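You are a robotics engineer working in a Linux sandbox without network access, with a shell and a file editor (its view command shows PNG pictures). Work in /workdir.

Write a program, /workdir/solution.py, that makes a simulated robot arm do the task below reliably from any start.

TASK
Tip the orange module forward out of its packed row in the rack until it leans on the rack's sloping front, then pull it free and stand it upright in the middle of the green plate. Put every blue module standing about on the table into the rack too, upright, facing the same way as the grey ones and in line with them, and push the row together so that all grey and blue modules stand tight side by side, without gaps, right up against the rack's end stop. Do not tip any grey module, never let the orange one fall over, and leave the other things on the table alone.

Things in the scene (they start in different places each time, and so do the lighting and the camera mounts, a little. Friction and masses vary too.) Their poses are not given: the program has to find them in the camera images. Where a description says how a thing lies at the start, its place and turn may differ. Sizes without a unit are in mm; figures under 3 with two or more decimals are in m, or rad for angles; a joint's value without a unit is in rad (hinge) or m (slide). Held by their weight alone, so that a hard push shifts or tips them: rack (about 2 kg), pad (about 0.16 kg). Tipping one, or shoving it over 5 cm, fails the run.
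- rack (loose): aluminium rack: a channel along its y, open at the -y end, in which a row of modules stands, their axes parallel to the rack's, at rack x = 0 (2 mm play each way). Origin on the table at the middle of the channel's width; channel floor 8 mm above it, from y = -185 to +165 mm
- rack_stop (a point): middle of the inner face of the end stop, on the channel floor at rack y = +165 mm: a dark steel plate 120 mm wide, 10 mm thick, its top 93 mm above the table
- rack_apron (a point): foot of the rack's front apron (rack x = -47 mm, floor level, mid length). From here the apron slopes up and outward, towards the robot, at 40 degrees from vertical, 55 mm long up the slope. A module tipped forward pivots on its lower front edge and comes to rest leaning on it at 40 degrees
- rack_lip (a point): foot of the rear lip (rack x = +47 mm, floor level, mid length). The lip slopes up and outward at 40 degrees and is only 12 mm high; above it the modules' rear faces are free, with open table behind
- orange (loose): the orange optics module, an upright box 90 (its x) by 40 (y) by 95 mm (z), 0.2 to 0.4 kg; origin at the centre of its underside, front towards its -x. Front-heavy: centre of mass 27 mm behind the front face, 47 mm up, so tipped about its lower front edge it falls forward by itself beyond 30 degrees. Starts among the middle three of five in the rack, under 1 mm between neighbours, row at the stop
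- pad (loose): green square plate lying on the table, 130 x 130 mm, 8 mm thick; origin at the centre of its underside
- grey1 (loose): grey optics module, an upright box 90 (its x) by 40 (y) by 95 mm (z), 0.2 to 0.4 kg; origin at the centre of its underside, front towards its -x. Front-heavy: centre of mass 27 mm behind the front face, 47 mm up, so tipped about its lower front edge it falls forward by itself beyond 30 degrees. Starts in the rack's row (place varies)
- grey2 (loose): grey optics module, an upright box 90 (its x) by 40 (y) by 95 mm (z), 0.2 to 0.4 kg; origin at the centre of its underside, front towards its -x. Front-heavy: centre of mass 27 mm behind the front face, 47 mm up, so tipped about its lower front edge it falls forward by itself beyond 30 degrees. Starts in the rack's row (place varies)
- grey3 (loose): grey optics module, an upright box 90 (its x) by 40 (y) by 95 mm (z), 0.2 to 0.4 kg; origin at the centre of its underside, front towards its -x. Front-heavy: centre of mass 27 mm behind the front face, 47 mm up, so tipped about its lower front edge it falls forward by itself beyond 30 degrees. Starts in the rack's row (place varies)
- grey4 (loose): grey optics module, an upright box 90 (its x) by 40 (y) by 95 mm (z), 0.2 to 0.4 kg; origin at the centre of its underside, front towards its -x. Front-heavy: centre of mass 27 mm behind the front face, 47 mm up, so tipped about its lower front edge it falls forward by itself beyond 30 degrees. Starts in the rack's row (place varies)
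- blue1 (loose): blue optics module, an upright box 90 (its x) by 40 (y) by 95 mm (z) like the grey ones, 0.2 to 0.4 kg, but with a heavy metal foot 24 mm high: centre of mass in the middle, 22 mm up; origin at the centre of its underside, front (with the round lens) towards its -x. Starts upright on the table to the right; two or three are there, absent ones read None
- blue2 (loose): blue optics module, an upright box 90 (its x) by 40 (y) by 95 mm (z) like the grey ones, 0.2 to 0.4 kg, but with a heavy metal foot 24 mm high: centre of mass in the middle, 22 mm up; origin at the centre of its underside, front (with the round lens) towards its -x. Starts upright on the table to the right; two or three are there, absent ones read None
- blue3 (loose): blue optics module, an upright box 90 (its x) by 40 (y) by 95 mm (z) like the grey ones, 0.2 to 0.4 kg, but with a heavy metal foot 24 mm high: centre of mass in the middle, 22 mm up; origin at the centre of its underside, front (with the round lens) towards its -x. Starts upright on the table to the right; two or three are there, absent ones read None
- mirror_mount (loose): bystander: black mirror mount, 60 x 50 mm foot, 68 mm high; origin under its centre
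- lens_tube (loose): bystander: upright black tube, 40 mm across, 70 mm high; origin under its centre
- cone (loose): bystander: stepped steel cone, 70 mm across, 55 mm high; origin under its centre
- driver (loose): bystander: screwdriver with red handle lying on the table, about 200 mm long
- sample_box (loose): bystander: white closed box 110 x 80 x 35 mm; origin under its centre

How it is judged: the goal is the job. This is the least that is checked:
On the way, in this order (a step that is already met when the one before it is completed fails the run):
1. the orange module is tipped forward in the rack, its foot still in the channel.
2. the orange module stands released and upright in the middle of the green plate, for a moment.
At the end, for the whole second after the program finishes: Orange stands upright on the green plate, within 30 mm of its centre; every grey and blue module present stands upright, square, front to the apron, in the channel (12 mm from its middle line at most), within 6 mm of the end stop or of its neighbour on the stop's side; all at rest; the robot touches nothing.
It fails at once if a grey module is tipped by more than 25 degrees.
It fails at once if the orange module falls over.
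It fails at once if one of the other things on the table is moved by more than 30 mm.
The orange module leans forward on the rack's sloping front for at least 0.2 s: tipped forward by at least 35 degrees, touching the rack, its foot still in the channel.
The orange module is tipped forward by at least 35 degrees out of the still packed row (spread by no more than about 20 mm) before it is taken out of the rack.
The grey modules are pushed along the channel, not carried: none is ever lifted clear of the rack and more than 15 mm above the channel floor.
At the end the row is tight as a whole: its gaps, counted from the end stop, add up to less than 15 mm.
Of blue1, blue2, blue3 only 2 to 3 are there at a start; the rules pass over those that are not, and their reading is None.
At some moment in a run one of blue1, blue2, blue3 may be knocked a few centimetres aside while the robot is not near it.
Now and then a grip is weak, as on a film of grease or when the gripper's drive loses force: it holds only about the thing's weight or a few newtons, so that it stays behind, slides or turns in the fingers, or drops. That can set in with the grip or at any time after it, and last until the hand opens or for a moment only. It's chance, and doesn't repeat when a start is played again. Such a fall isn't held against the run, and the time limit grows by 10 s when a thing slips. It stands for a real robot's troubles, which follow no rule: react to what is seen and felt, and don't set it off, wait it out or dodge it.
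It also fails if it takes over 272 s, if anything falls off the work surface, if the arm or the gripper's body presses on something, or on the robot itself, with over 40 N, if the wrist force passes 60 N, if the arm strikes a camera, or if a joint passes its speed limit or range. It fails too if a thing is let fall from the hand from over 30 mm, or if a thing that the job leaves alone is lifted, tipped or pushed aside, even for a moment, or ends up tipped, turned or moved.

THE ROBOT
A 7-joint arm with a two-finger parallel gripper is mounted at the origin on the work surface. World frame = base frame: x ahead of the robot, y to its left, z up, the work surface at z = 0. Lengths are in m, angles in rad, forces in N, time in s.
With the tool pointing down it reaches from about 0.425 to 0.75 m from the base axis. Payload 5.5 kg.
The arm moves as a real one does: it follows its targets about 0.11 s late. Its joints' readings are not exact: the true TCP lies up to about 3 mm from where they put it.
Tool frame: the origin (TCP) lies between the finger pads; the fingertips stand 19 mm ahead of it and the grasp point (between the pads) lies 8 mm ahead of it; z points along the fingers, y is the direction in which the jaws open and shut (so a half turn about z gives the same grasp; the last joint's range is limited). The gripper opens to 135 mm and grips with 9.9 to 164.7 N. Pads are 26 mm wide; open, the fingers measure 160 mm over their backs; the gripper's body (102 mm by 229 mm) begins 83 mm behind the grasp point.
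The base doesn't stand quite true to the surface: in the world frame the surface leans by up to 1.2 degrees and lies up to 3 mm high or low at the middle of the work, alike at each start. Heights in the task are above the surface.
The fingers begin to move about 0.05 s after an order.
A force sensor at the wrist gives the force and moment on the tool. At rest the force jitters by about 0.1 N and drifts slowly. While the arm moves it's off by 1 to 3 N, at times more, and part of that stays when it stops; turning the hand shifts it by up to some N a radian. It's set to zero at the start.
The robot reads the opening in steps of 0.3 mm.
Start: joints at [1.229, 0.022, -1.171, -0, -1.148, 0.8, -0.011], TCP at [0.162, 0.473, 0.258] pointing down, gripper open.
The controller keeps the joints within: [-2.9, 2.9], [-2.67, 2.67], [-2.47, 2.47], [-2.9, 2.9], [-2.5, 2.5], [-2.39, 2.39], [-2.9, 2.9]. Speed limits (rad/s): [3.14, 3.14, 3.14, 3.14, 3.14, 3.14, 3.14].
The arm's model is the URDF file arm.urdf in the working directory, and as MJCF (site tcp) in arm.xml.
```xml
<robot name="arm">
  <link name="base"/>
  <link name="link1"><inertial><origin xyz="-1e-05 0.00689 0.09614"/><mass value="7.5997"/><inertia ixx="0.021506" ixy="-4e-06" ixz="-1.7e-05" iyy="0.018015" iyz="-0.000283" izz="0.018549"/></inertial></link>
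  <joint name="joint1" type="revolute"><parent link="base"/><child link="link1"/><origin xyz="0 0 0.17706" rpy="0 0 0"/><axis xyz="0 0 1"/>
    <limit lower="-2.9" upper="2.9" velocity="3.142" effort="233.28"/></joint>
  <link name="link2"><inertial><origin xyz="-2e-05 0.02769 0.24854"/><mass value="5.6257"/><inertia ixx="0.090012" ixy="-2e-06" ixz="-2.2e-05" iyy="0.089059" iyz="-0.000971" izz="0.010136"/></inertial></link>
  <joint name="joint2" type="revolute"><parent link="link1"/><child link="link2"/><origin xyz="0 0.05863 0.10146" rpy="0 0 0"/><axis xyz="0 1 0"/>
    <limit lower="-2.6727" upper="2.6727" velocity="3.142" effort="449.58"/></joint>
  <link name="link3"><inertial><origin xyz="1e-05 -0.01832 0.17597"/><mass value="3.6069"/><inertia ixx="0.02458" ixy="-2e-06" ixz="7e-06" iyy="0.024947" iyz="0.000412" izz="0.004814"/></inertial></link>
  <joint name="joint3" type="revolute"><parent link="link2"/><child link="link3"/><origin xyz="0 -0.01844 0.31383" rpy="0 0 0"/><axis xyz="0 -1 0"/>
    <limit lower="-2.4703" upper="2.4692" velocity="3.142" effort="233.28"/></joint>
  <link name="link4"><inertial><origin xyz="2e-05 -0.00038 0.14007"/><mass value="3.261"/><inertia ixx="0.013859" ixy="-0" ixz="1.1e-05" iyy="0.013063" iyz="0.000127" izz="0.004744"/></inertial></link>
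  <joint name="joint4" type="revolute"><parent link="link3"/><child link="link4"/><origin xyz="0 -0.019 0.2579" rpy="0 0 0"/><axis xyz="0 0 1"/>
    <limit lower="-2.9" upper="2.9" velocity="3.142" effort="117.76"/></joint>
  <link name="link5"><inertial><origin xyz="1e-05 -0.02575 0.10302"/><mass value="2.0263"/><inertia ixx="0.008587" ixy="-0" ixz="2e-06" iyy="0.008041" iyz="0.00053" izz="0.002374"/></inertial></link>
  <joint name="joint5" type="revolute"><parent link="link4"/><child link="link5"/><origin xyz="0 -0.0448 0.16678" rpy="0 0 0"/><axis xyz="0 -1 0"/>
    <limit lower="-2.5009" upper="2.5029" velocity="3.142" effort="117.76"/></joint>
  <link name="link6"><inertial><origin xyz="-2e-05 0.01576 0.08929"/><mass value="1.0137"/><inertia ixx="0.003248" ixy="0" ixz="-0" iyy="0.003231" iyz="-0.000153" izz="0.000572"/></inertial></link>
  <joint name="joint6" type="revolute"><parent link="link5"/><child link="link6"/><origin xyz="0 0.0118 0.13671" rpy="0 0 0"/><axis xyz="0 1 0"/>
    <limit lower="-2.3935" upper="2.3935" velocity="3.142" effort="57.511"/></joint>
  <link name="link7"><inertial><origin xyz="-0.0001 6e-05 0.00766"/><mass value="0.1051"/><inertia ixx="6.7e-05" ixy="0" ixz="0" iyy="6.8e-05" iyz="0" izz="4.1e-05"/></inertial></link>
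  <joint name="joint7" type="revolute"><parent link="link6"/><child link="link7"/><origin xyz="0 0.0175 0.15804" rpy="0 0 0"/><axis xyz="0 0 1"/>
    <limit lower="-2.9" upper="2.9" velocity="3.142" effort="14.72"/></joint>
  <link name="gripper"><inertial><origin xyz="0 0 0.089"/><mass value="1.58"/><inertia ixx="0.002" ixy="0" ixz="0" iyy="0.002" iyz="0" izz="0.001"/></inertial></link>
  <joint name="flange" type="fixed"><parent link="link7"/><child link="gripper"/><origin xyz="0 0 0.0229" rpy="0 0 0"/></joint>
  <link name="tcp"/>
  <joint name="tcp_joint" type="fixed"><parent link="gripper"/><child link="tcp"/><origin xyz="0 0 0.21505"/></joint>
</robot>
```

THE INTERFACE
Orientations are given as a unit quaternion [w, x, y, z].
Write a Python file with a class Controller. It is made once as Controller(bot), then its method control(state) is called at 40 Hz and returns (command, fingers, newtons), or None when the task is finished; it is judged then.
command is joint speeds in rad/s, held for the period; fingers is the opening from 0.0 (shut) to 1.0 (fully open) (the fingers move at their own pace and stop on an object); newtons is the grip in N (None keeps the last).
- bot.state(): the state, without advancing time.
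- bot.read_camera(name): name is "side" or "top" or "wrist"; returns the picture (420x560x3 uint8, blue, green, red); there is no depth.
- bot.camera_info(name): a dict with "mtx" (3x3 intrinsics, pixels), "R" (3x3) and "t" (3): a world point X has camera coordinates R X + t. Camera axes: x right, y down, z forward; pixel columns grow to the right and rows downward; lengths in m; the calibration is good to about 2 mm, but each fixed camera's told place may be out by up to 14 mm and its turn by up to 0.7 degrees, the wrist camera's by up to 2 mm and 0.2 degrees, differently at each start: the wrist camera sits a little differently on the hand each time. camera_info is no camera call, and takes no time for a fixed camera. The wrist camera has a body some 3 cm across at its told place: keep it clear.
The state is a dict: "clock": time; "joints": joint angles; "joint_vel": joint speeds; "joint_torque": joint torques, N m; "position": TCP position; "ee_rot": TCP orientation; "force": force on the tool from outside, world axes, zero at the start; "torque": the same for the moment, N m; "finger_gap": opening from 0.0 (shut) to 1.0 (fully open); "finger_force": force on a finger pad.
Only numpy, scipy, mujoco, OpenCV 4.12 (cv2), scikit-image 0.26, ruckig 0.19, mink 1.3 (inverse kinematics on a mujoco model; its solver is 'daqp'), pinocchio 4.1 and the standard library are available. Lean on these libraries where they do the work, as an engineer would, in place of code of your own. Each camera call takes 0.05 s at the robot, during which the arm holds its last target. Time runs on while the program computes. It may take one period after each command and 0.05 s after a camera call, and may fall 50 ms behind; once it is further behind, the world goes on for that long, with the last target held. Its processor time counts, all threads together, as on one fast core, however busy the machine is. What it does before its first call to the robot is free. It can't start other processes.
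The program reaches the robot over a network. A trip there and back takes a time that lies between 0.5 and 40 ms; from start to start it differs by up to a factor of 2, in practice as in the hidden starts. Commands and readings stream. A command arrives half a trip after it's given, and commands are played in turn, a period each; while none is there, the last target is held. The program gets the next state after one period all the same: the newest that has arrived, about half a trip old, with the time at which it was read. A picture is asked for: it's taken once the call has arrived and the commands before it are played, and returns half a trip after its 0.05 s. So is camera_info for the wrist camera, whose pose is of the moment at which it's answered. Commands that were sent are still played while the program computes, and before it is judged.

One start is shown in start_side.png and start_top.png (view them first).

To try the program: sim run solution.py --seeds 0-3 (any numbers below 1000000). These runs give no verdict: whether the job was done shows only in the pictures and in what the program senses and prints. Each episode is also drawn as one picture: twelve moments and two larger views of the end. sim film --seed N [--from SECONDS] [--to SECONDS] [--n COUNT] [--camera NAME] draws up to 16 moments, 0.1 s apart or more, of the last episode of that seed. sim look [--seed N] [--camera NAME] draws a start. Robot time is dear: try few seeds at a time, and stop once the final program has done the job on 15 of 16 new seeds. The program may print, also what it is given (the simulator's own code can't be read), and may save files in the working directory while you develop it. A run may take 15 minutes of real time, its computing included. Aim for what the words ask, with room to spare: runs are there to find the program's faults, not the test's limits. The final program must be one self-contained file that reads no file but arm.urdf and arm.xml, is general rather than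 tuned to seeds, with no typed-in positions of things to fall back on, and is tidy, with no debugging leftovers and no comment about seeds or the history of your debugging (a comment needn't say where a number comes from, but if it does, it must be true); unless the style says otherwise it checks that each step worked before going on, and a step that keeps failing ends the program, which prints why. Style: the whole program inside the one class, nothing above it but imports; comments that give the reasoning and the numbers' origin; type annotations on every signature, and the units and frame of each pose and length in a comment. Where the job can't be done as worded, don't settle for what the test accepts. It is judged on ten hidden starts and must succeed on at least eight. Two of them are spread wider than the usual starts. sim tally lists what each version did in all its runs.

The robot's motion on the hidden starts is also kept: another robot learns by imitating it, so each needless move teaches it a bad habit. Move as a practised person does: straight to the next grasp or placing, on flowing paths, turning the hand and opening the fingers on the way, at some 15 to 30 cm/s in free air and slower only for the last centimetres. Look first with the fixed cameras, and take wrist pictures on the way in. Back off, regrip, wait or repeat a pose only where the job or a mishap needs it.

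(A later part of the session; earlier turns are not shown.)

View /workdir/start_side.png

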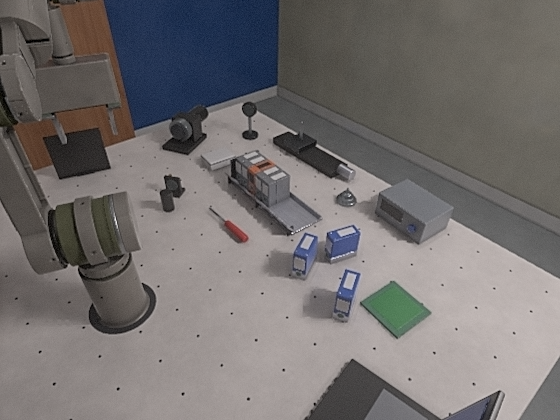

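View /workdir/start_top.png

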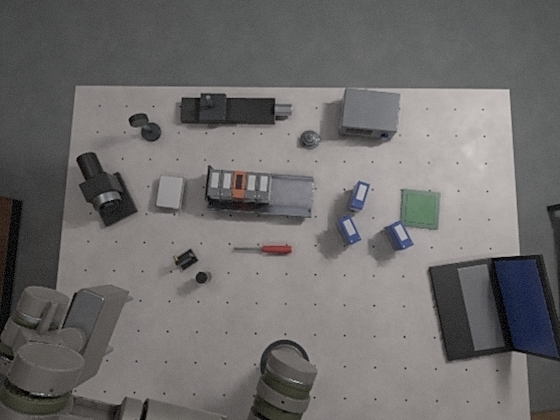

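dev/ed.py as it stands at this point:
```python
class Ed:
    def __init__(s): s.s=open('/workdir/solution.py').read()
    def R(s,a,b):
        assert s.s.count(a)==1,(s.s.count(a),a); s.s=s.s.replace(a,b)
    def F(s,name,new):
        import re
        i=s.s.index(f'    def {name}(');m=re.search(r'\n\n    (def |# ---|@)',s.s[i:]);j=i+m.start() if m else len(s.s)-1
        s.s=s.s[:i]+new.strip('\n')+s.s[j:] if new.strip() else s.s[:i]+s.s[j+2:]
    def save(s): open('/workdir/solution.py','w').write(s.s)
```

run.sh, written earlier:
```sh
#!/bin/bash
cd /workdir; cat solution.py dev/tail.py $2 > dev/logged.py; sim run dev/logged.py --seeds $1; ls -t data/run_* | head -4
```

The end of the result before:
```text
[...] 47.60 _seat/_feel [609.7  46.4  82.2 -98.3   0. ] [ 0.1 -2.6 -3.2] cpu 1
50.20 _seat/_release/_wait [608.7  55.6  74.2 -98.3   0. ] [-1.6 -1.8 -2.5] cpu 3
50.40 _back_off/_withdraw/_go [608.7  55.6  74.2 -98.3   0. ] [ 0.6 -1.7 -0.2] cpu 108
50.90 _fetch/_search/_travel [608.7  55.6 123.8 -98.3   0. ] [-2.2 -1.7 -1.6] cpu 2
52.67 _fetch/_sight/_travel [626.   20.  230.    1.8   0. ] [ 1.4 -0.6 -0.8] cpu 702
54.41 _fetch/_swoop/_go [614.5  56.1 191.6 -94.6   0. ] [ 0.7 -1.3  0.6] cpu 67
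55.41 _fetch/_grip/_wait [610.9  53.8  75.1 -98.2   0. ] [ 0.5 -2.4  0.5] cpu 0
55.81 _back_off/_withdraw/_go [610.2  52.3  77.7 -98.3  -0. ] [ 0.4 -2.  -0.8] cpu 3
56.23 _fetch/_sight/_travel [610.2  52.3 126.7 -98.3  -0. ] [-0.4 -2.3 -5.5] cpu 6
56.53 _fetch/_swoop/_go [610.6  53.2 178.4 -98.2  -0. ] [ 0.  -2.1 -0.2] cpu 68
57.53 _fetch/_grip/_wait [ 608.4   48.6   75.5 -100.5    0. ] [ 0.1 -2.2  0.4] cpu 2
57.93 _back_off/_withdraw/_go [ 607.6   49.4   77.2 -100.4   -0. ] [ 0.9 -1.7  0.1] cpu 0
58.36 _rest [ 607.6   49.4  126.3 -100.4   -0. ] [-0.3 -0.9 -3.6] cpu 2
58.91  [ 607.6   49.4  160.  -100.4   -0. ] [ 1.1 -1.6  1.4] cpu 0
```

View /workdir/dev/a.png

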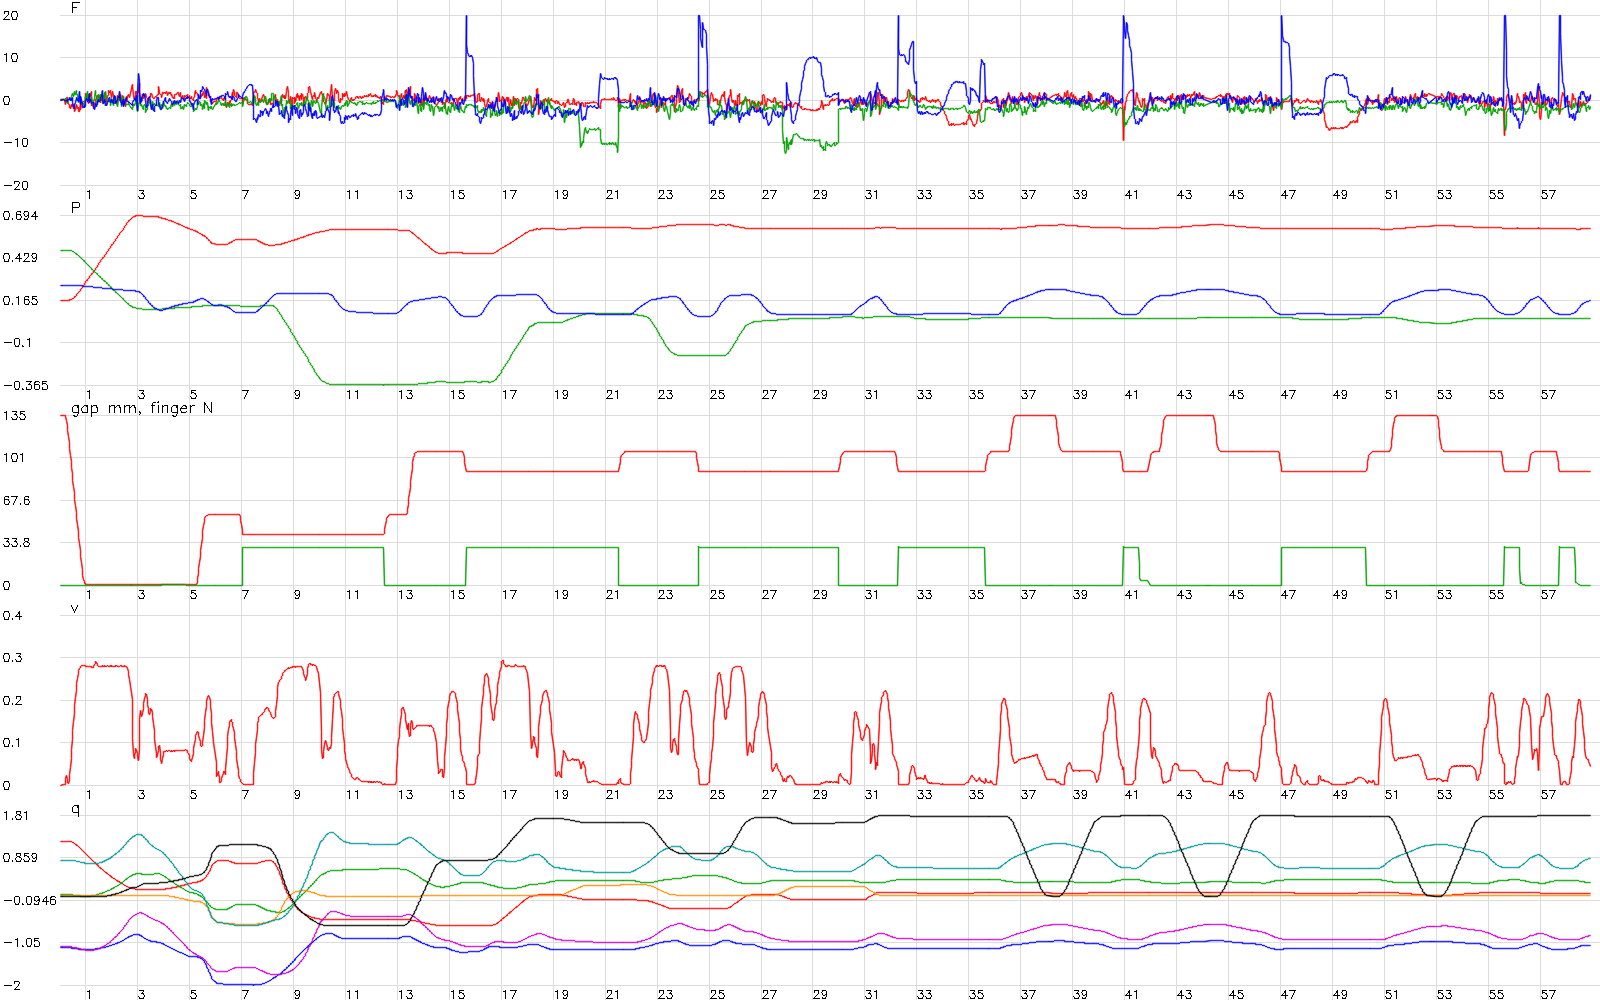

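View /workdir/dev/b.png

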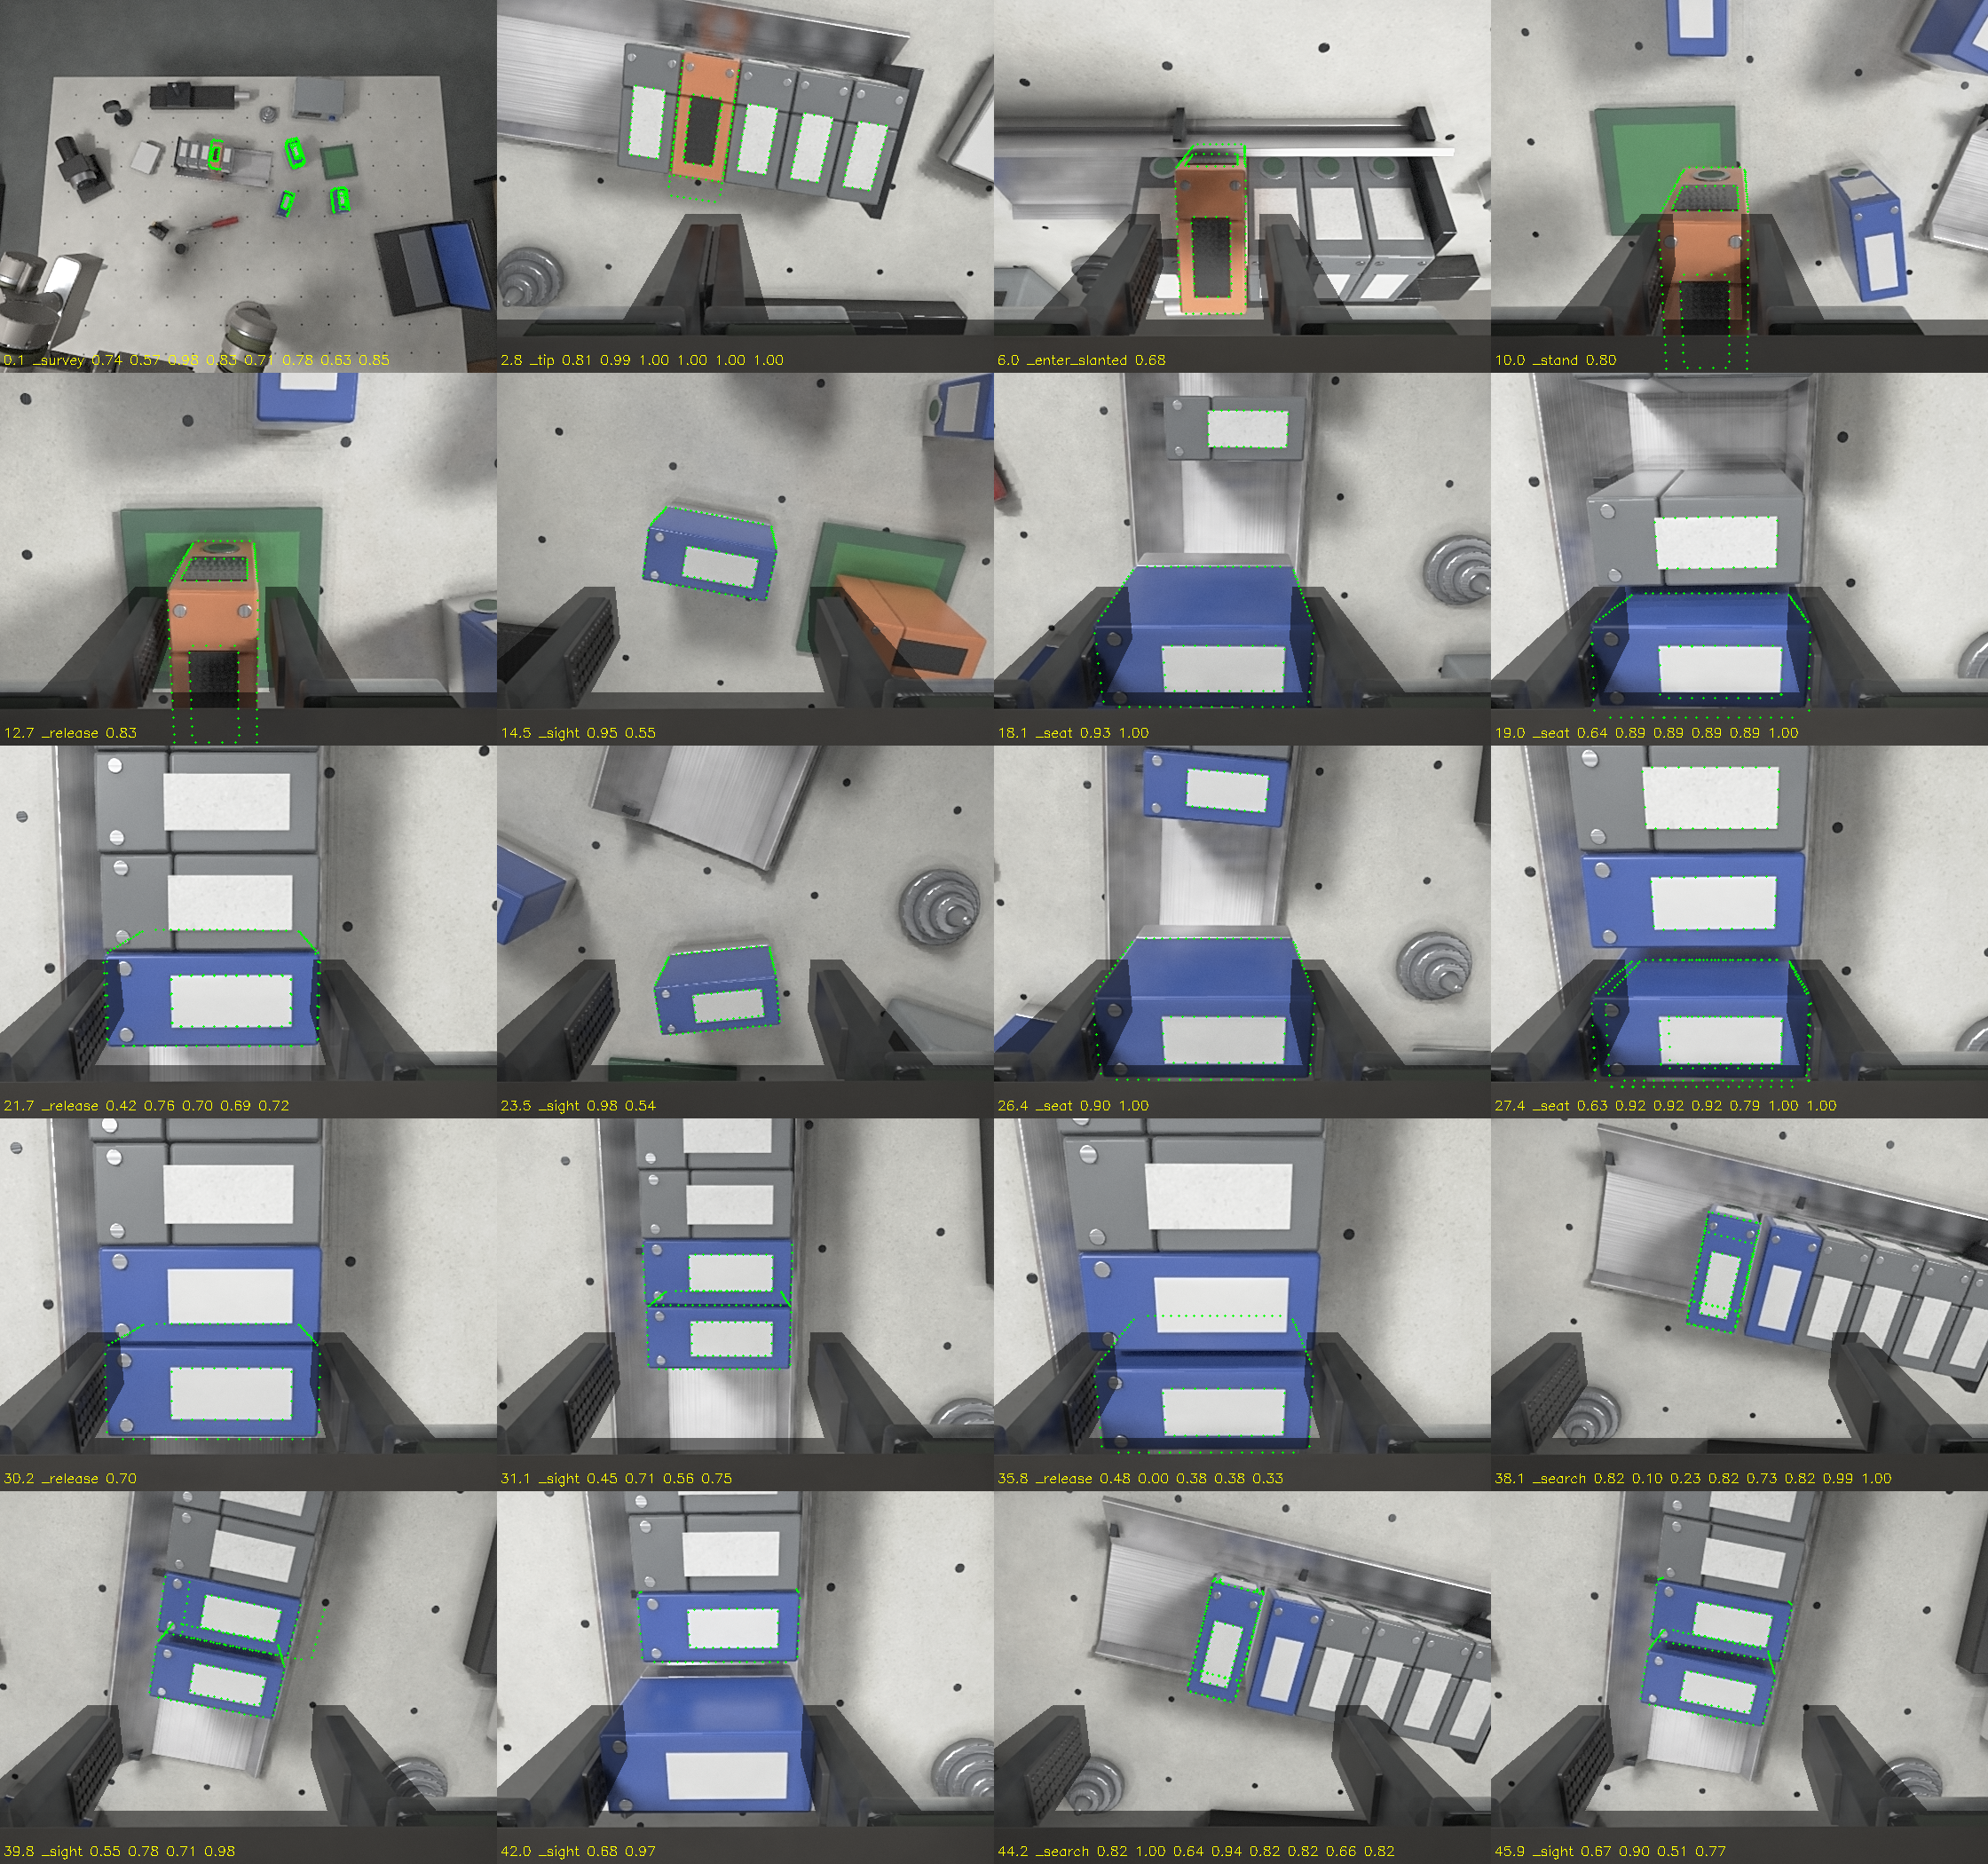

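```bash
cd /workdir; cat > dev/e3.py <<'E'
from ed import Ed
e=Ed();R=e.R;F=e.F
R('''        self.give: np.ndarray | None = None   # unit vector along which the hand yields to force
''','''        self.give = np.zeros((3, 0))   # columns: unit vectors along which the hand yields
''')
R('''        if self.give is not None:
            # 0.01 mm per N and period settles against 15 N/mm in 0.2 s, well above the
            # loop's delay; the first 1.5 N may be the sensor's error.
            force = self.forces[-1] @ self.give
            self.goal[:3] += self.give * 1e-5 * (force - np.clip(force, -1.5, 1.5))
''','''        # Yielding 0.01 mm per N and period relieves 15 N/mm in 0.2 s, which is slower than
        # the loop's delay and so stable. The first 2 N may be the sensor's error.
        force = self.forces[-1] @ self.give
        self.goal[:3] += self.give @ (force - np.clip(force, -2.0, 2.0)) * 1e-5
''')
F('_grip','''
    def _grip(self, name: str, grasp: Controller.Grasp) -> Iterator[None]:
        """Shuts the fingers as the arm arrives. The hand yields meanwhile, so that a module
        that cannot move, such as the orange one in its slot, is not pressed on anything."""
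        for _ in range(8):
            if np.linalg.norm(self._tool(self.state)[:3, 3] - self.goal[:3]) < 0.0015:
                break
            yield from self._tick()
        self.opening = 0.0
        self.give = self._tool_at(self.goal)[:3, :3]
        yield from self._wait(0.25)
        self.give = self.give[:, 1:2]
        if abs(self._gap() - grasp.width) > 0.005:
            self.lost.add(name)
            raise self.Mishap(f"the fingers closed to {self._gap() * 1e3:.0f} mm")
        self.held = grasp
        self.in_hand = np.linalg.inv(self._tool_at(grasp.hand)) @ self.modules[name]
''')
F('_stand','''
    def _stand(self, name: str) -> Iterator[None]:
        """Carries the held module to its spot, righting it on the way, and sets it down."""
        spot = self.held.spot.copy()
        yield from self._lift(name)
        yield from self._go(self._holding(spot, self.CARRY - spot[2, 3]), lead=0.3)
        view = self._look("wrist")
        self._read_held(view, name)
        if name == "orange":
            self._read_plate(view)
            spot[:3, 3] = self.plate[:3, 3]
        # Stop short by what the heights from the camera and the joints may be out.
        yield from self._swoop(self._holding(spot, 0.004), grace=0.35, lead=0.1)
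        if not (yield from self._feel(self.DOWN, 0.014, 0.012)):
            raise self.Mishap("it did not touch down")
        seen = yield from self._release(name, self._colour(name), spot)
        if self._apart(seen, spot) > 0.012:
            raise self.Mishap("it does not stand where it was put")
        if name == "orange":
            self.done.append(name)
            print(f"orange stands {self._apart(seen, self.plate) * 1e3:.0f} mm off the plate's centre")
        yield from self._withdraw()
''')
F('_seat','''
    def _seat(self, name: str) -> Iterator[None]:
        """Lowers the held blue module into the channel and pushes the row to the stop."""
        behind = self.SIZE[1] + 0.012  # it comes down 12 mm clear of the row
        afloat = 0.003  # at this height the sloping walls leave 4.5 mm of play each way
        if not self._in_channel(self._tool_at(self.goal) @ self.in_hand):
            yield from self._lift(name)
            above = self._holding(self._slot(self.end - behind), self.CARRY - self.FLOOR)
            yield from self._go(above, lead=0.3)
            view = self._look("wrist")
            self._read_held(view, name)
            low = self._slot(self._read_row_end(view) - behind)
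            yield from self._swoop(self._holding(low, afloat), grace=0.35, lead=0.1)
            # A second picture, nearer and at almost no speed, for the last millimetre.
            # The row now hides the module's side, so its label alone is used.
            view = self._look("wrist")
            seen, match = self._fit(view, "grey", view.tool @ self.in_hand, "shift", 12)
            if match > 0.7:
                self.in_hand = np.linalg.inv(view.tool) @ seen
            self._read_row_end(view)
        slot = -self.SIZE[1] * self._row_count()  # m, row frame: its y in a tight row
        along, self.give = self.row[:3, 1], self.row[:3, :1]
        yield from self._go(self._holding(self._slot(slot - 0.003), afloat), self.SLIDE, lead=0.08)
        # The rack itself slides at about 9 N, so the push ends at the first rise in force
        # above the modules' friction, and in any case 4 mm past where that is due.
        firm = yield from self._feel(along, 0.007, 0.007)
        yield from self._feel(self.DOWN, 0.008, 0.008)
        seen = yield from self._release(name, "grey", self._tool(self.state) @ self.in_hand)
        short = slot - self._in_row(seen)[1]
        print(f"{name} stands {short * 1e3:.1f} mm short of its place, stop felt: {firm}")
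        if not self._in_channel(seen):
            self.lost.add(name)
            raise self.Mishap("it does not stand square in the channel")
        if short < 0.003:
            self.row[:3, 3] -= along * short  # follows the rack, should it have given way
        if not firm or short > 0.003:
            raise self.Mishap("the row is not tight yet")
        self.end = slot
        self.done.append(name)
        yield from self._withdraw()
''')
F('_release','''
    def _release(self, name: str, outline: str, expected: np.ndarray) -> Iterator[None]:
        """Opens the fingers; returns the pose in which the module then stands, measured
        with one of self.outlines near the pose expected."""
        self.give = np.zeros((3, 0))
        self.opening = self.held.width + 2 * self.SPARE
        self.held = None
        yield from self._wait(0.15)
        upright = self._pose(expected[:3, 3], [0, 0, self._yaw(expected)])
        seen, match = self._fit(self._look("wrist"), outline, upright, "upright", 14)
        self.modules[name] = seen if match > 0.5 else upright
        if match <= 0.5:
            self.lost.add(name)
            raise self.Mishap("it does not stand between the fingers")
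        return seen
''')
R('''        self.give = None
        lowest''','''        self.give = np.zeros((3, 0))
        lowest''')
R("0, 0], lead=0.45)","0, 0], lead=0.5)")
F('_back_off','''
    def _back_off(self) -> Iterator[None]:
        """After a mishap, gets the fingers clear. What is still held stays held."""
        self.give = np.zeros((3, 0))
        try:
            if self.held is None:
                if self.opening == 0.0 and self._gap() > 0.02:
                    self.opening = min(self.OPENING, self._gap() + 2 * self.SPARE)
                    yield from self._wait(0.2)
                yield from self._withdraw()
        except self.Mishap as mishap:
            print(f"while backing off: {mishap}")
''')
R('''            # The hand stays a little beyond it, where the fingers do not hide it.
            yaw = np.arctan2(where[1], where[0])
            reach = np.clip(np.hypot(where[0], where[1]) + 0.02, 0.42, 0.72)
            above = np.array([reach * np.cos(yaw), reach * np.sin(yaw), 0.23, yaw, 0])
''','''            # With it 3 cm to the camera's side, the fingers do not hide it.
            above = np.r_[where[:2], 0.24, self.goal[3], 0]
            above[:2] -= 0.03 * self._tool_at(above)[:2, 0]
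            reach = np.linalg.norm(above[:2])
            above[:2] *= np.clip(reach, 0.40, 0.74) / reach
''')
F('_feel','''
    def _feel(self, direction: np.ndarray, travel: float, speed: float) -> Iterator[None]:
        """Creeps up to travel (m) along a unit vector; returns whether the force against
        it rose by 3 N, and if so takes the pressure off again. The speed (m/s) must be
        low: the arm is stiff, some 15 N/mm, and stops 0.2 s late."""
        idle = np.median(self.forces, axis=0)
        yield from self._go(self.goal + np.r_[travel * direction, 0, 0], speed, lead=np.inf)
        while self.moves:
            yield from self._tick()
            # Two readings in a row, as a single one may be a jolt.
            if all((idle - self.forces[k]) @ direction > 3.0 for k in (-1, -2)):
                self.goal, self.moves = self._commanded(), []
                ahead = (self.goal[:3] - self._tool(self.state)[:3, 3]) @ direction
                self.goal[:3] -= ahead * direction
                return True
        return False
''')
R('''    CREEP = 0.007  # m/s into a contact: the arm is stiff (some 15 N/mm) and stops late
''','''    DOWN = np.array([0.0, 0.0, -1.0])
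''')
R('''    def _read_row_end(self, view: Controller.View, name: str) -> float:
        """Measures the held module and the row; returns y (m, row frame) of the row's
        last module. The row frame is moved onto the modules seen: as the same camera
        measures both, its errors then cancel."""
        self._read_held(view, name)
''','''    def _read_row_end(self, view: Controller.View) -> float:
        """y (m, row frame) of the row's last module. The row frame is moved onto the
        modules seen: the same camera measures the held one, so its errors then cancel."""
''')
R('''        freedom is "upright" (turns about z only), "held" (about the jaw axis) or "free"."""
        axes = {"upright": np.eye(3)[:, 2:], "held": view.tool[:3, 1:2], "free": np.eye(3)}[freedom]''','''        freedom says how it may turn: "shift" not at all, "upright" about z, "held" about
        the jaw axis, "free" in any way."""
        axes = {"shift": np.zeros((3, 0)), "upright": np.eye(3)[:, 2:],
                "held": view.tool[:3, 1:2], "free": np.eye(3)}[freedom]''')
R("# A radian counts as 0.2 m, so that the hand turns at 1.4 rad/s at most.","# A radian counts as 0.16 m, so that the hand turns at 1.75 rad/s at most.")
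R("0.2 * np.linalg.norm(steps[:, 3:]","0.16 * np.linalg.norm(steps[:, 3:]")
R("yield from self._go(self._backed(hand, 0.058), lead=0.25)","yield from self._go(self._backed(hand, 0.058), lead=0.3)")
R("grace=0.45, lead=0.05)","grace=0.45, lead=0.0)")
e.save()
E
python dev/e3.py; dev/run.sh 1;  python dev/show.py -1
```

View /workdir/dev/a.png

View /workdir/dev/b.png

```text
seed 1: ran (32.37 s)
  peaks (forces smoothed over 0.04 s; joint_speed as a share of its limit): {'wrist_N': 10.17, 'joint_speed': 0.61}
  printed:
    orange leans by 44 degrees
    orange has slipped by 6 mm in the fingers
    orange stands 1 mm off the plate's centre
    blue1 stands -3.3 mm short of its place, stop felt: True
    blue2 stands 0.1 mm short of its place, stop felt: True
    Done: the orange module is on the plate and the row is tight.
seed 1 drawn, picture: /workdir/pics/film_6_1.png
1 run
data/run_1799218082520227829.pkl
data/run_1799217805134623162.pkl
data/run_1799217708502528642.pkl
0.02 _fetch/_tip/_travel [161.2 475.4 251.5  71.1  -0.6] [ 0.1 -0.3 -0.1] cpu 230
2.28 _fetch/_tip/_swoop/_go [638.5 233.2 220.6   9.3  -0. ] [1.5 0.3 1.3] cpu 85
3.11 _fetch/_tip/_go [662.9 210.2 106.5   7.2   0. ] [-0.  -0.8 -1.1] cpu 0
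3.28 _fetch/_tip [658.5 209.7  98.8   7.2   0. ] [ 0.1  0.7 -1.7] cpu 2
4.46 _fetch/_tip/_go [586.5 200.6 146.8   7.2  17.7] [-0.7  0.1  0.2] cpu 3
4.81 _fetch/_enter_slanted/_go [562.7 197.6 167.3   7.2  19.5] [-0.2  0.3 -0.3] cpu 4
6.38 _fetch/_grip [519.6 191.2  84.1   7.2  40. ] [-0.9  0.3 -1.3] cpu 0
6.48 _fetch/_grip/_wait [519.6 191.2  84.1   7.2  40. ] [-0.4 -0.  -1. ] cpu 0
6.73 _stand/_lift/_go [519.6 191.2  84.1   7.2  40. ] [-1.4  0.3  1. ] cpu 4
7.41 _stand/_go [482.2 186.5 158.1   7.2  40. ] [-1.8 -0.9 -3.2] cpu 2
9.73 _stand/_swoop/_go [ 566.3 -380.1  204.9   -2.7   -3. ] [ 0.4 -1.  -2.2] cpu 23
10.66 _stand/_feel [ 569.8 -394.3   95.3   -2.9   -3.9] [-1.2 -0.2 -3.9] cpu 0
11.53 _stand/_release/_wait [ 569.8 -394.3   87.8   -2.9   -3.9] [-1.8  0.3  4.2] cpu 1
11.68 _stand/_withdraw/_go [ 569.8 -394.3   87.8   -2.9   -3.9] [-0.7 -0.3 -0. ] cpu 28
12.14 _fetch/_sight/_travel [ 569.8 -394.3  125.6   -2.9   -3.9] [-0.9  1.4 -1.5] cpu 8
13.14 _fetch/_swoop/_go [ 469.3 -238.9  188.2  -75.3   -0.2] [-1.3  3.9  1.6] cpu 52
14.22 _fetch/_grip [ 462.2 -229.8   67.6  -79.5    0. ] [-0.8  0.5 -0.2] cpu 1
14.42 _fetch/_grip/_wait [ 462.2 -229.8   67.6  -79.5    0. ] [-1.4  1.1 -0.5] cpu 0
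14.67 _seat/_lift/_go [ 462.2 -229.8   67.6  -79.5    0. ] [-0.5  1.2 -3.6] cpu 0
15.17 _seat/_go [ 462.2 -229.8  141.5  -79.5    0. ] [-0.5  0.2 -5.1] cpu 0
16.72 _seat/_swoop/_go [603.6  97.7 196.8 -82.7  -0. ] [-1.   2.4 -3.8] cpu 41
17.69 _seat/_go [608.8 105.3  76.3 -82.8  -0.2] [-0.7  2.1 -5.2] cpu 40
18.79 _seat/_feel [601.9 156.9  77.2 -82.8  -0.2] [-1.   1.3 -3.2] cpu 0
20.54 _seat/_release/_wait [601.1 162.8  75.4 -82.8  -0.2] [-2.7 -5.3  5.1] cpu 0
20.69 _seat/_withdraw/_go [601.1 162.8  75.4 -82.8  -0.2] [-2.1  0.5  0.4] cpu 24
21.19 _fetch/_sight/_travel [601.1 162.8 124.8 -82.8  -0.2] [-1.7  1.3 -2.1] cpu 7
23.24 _fetch/_swoop/_go [ 376.6 -280.   189.2 -117.7   -0. ] [-1.   0.5  1.3] cpu 50
24.32 _fetch/_grip [ 367.4 -294.7   66.7 -116.8    0. ] [-0.1  0.5 -0.4] cpu 0
24.48 _fetch/_grip/_wait [ 367.4 -294.7   66.7 -116.8    0. ] [-0.4  1.3 -0.5] cpu 2
24.73 _seat/_lift/_go [ 367.4 -294.7   66.7 -116.8    0. ] [-0.1  1.5 -3.2] cpu 3
25.23 _seat/_go [ 367.4 -294.7  140.7 -116.8    0. ] [-0.1  0.7 -5. ] cpu 0
27.12 _seat/_swoop/_go [598.2  99.2 197.2 -83.9  -0. ] [-1.4  1.2 -2.1] cpu 49
28.10 _seat/_go [610.3 110.6  77.5 -82.8  -0. ] [-0.2  1.9 -4.8] cpu 65
28.50 _seat/_feel [608.3 119.8  76.9 -82.8  -0. ] [ 0.   1.1 -3.3] cpu 0
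29.75 _seat/_release/_wait [607.9 122.6  75.5 -82.8  -0. ] [-1.5 -5.4  0.8] cpu 0
29.90 _seat/_withdraw/_go [607.9 122.6  75.6 -82.8  -0. ] [-1.   1.7  0.2] cpu 29
30.41 _rest [607.9 122.6 124.9 -82.8  -0. ] [-0.1  1.7 -1.7] cpu 0
30.98  [607.9 122.6 160.  -82.8  -0. ] [-0.3  0.5  0.8] cpu 39
```

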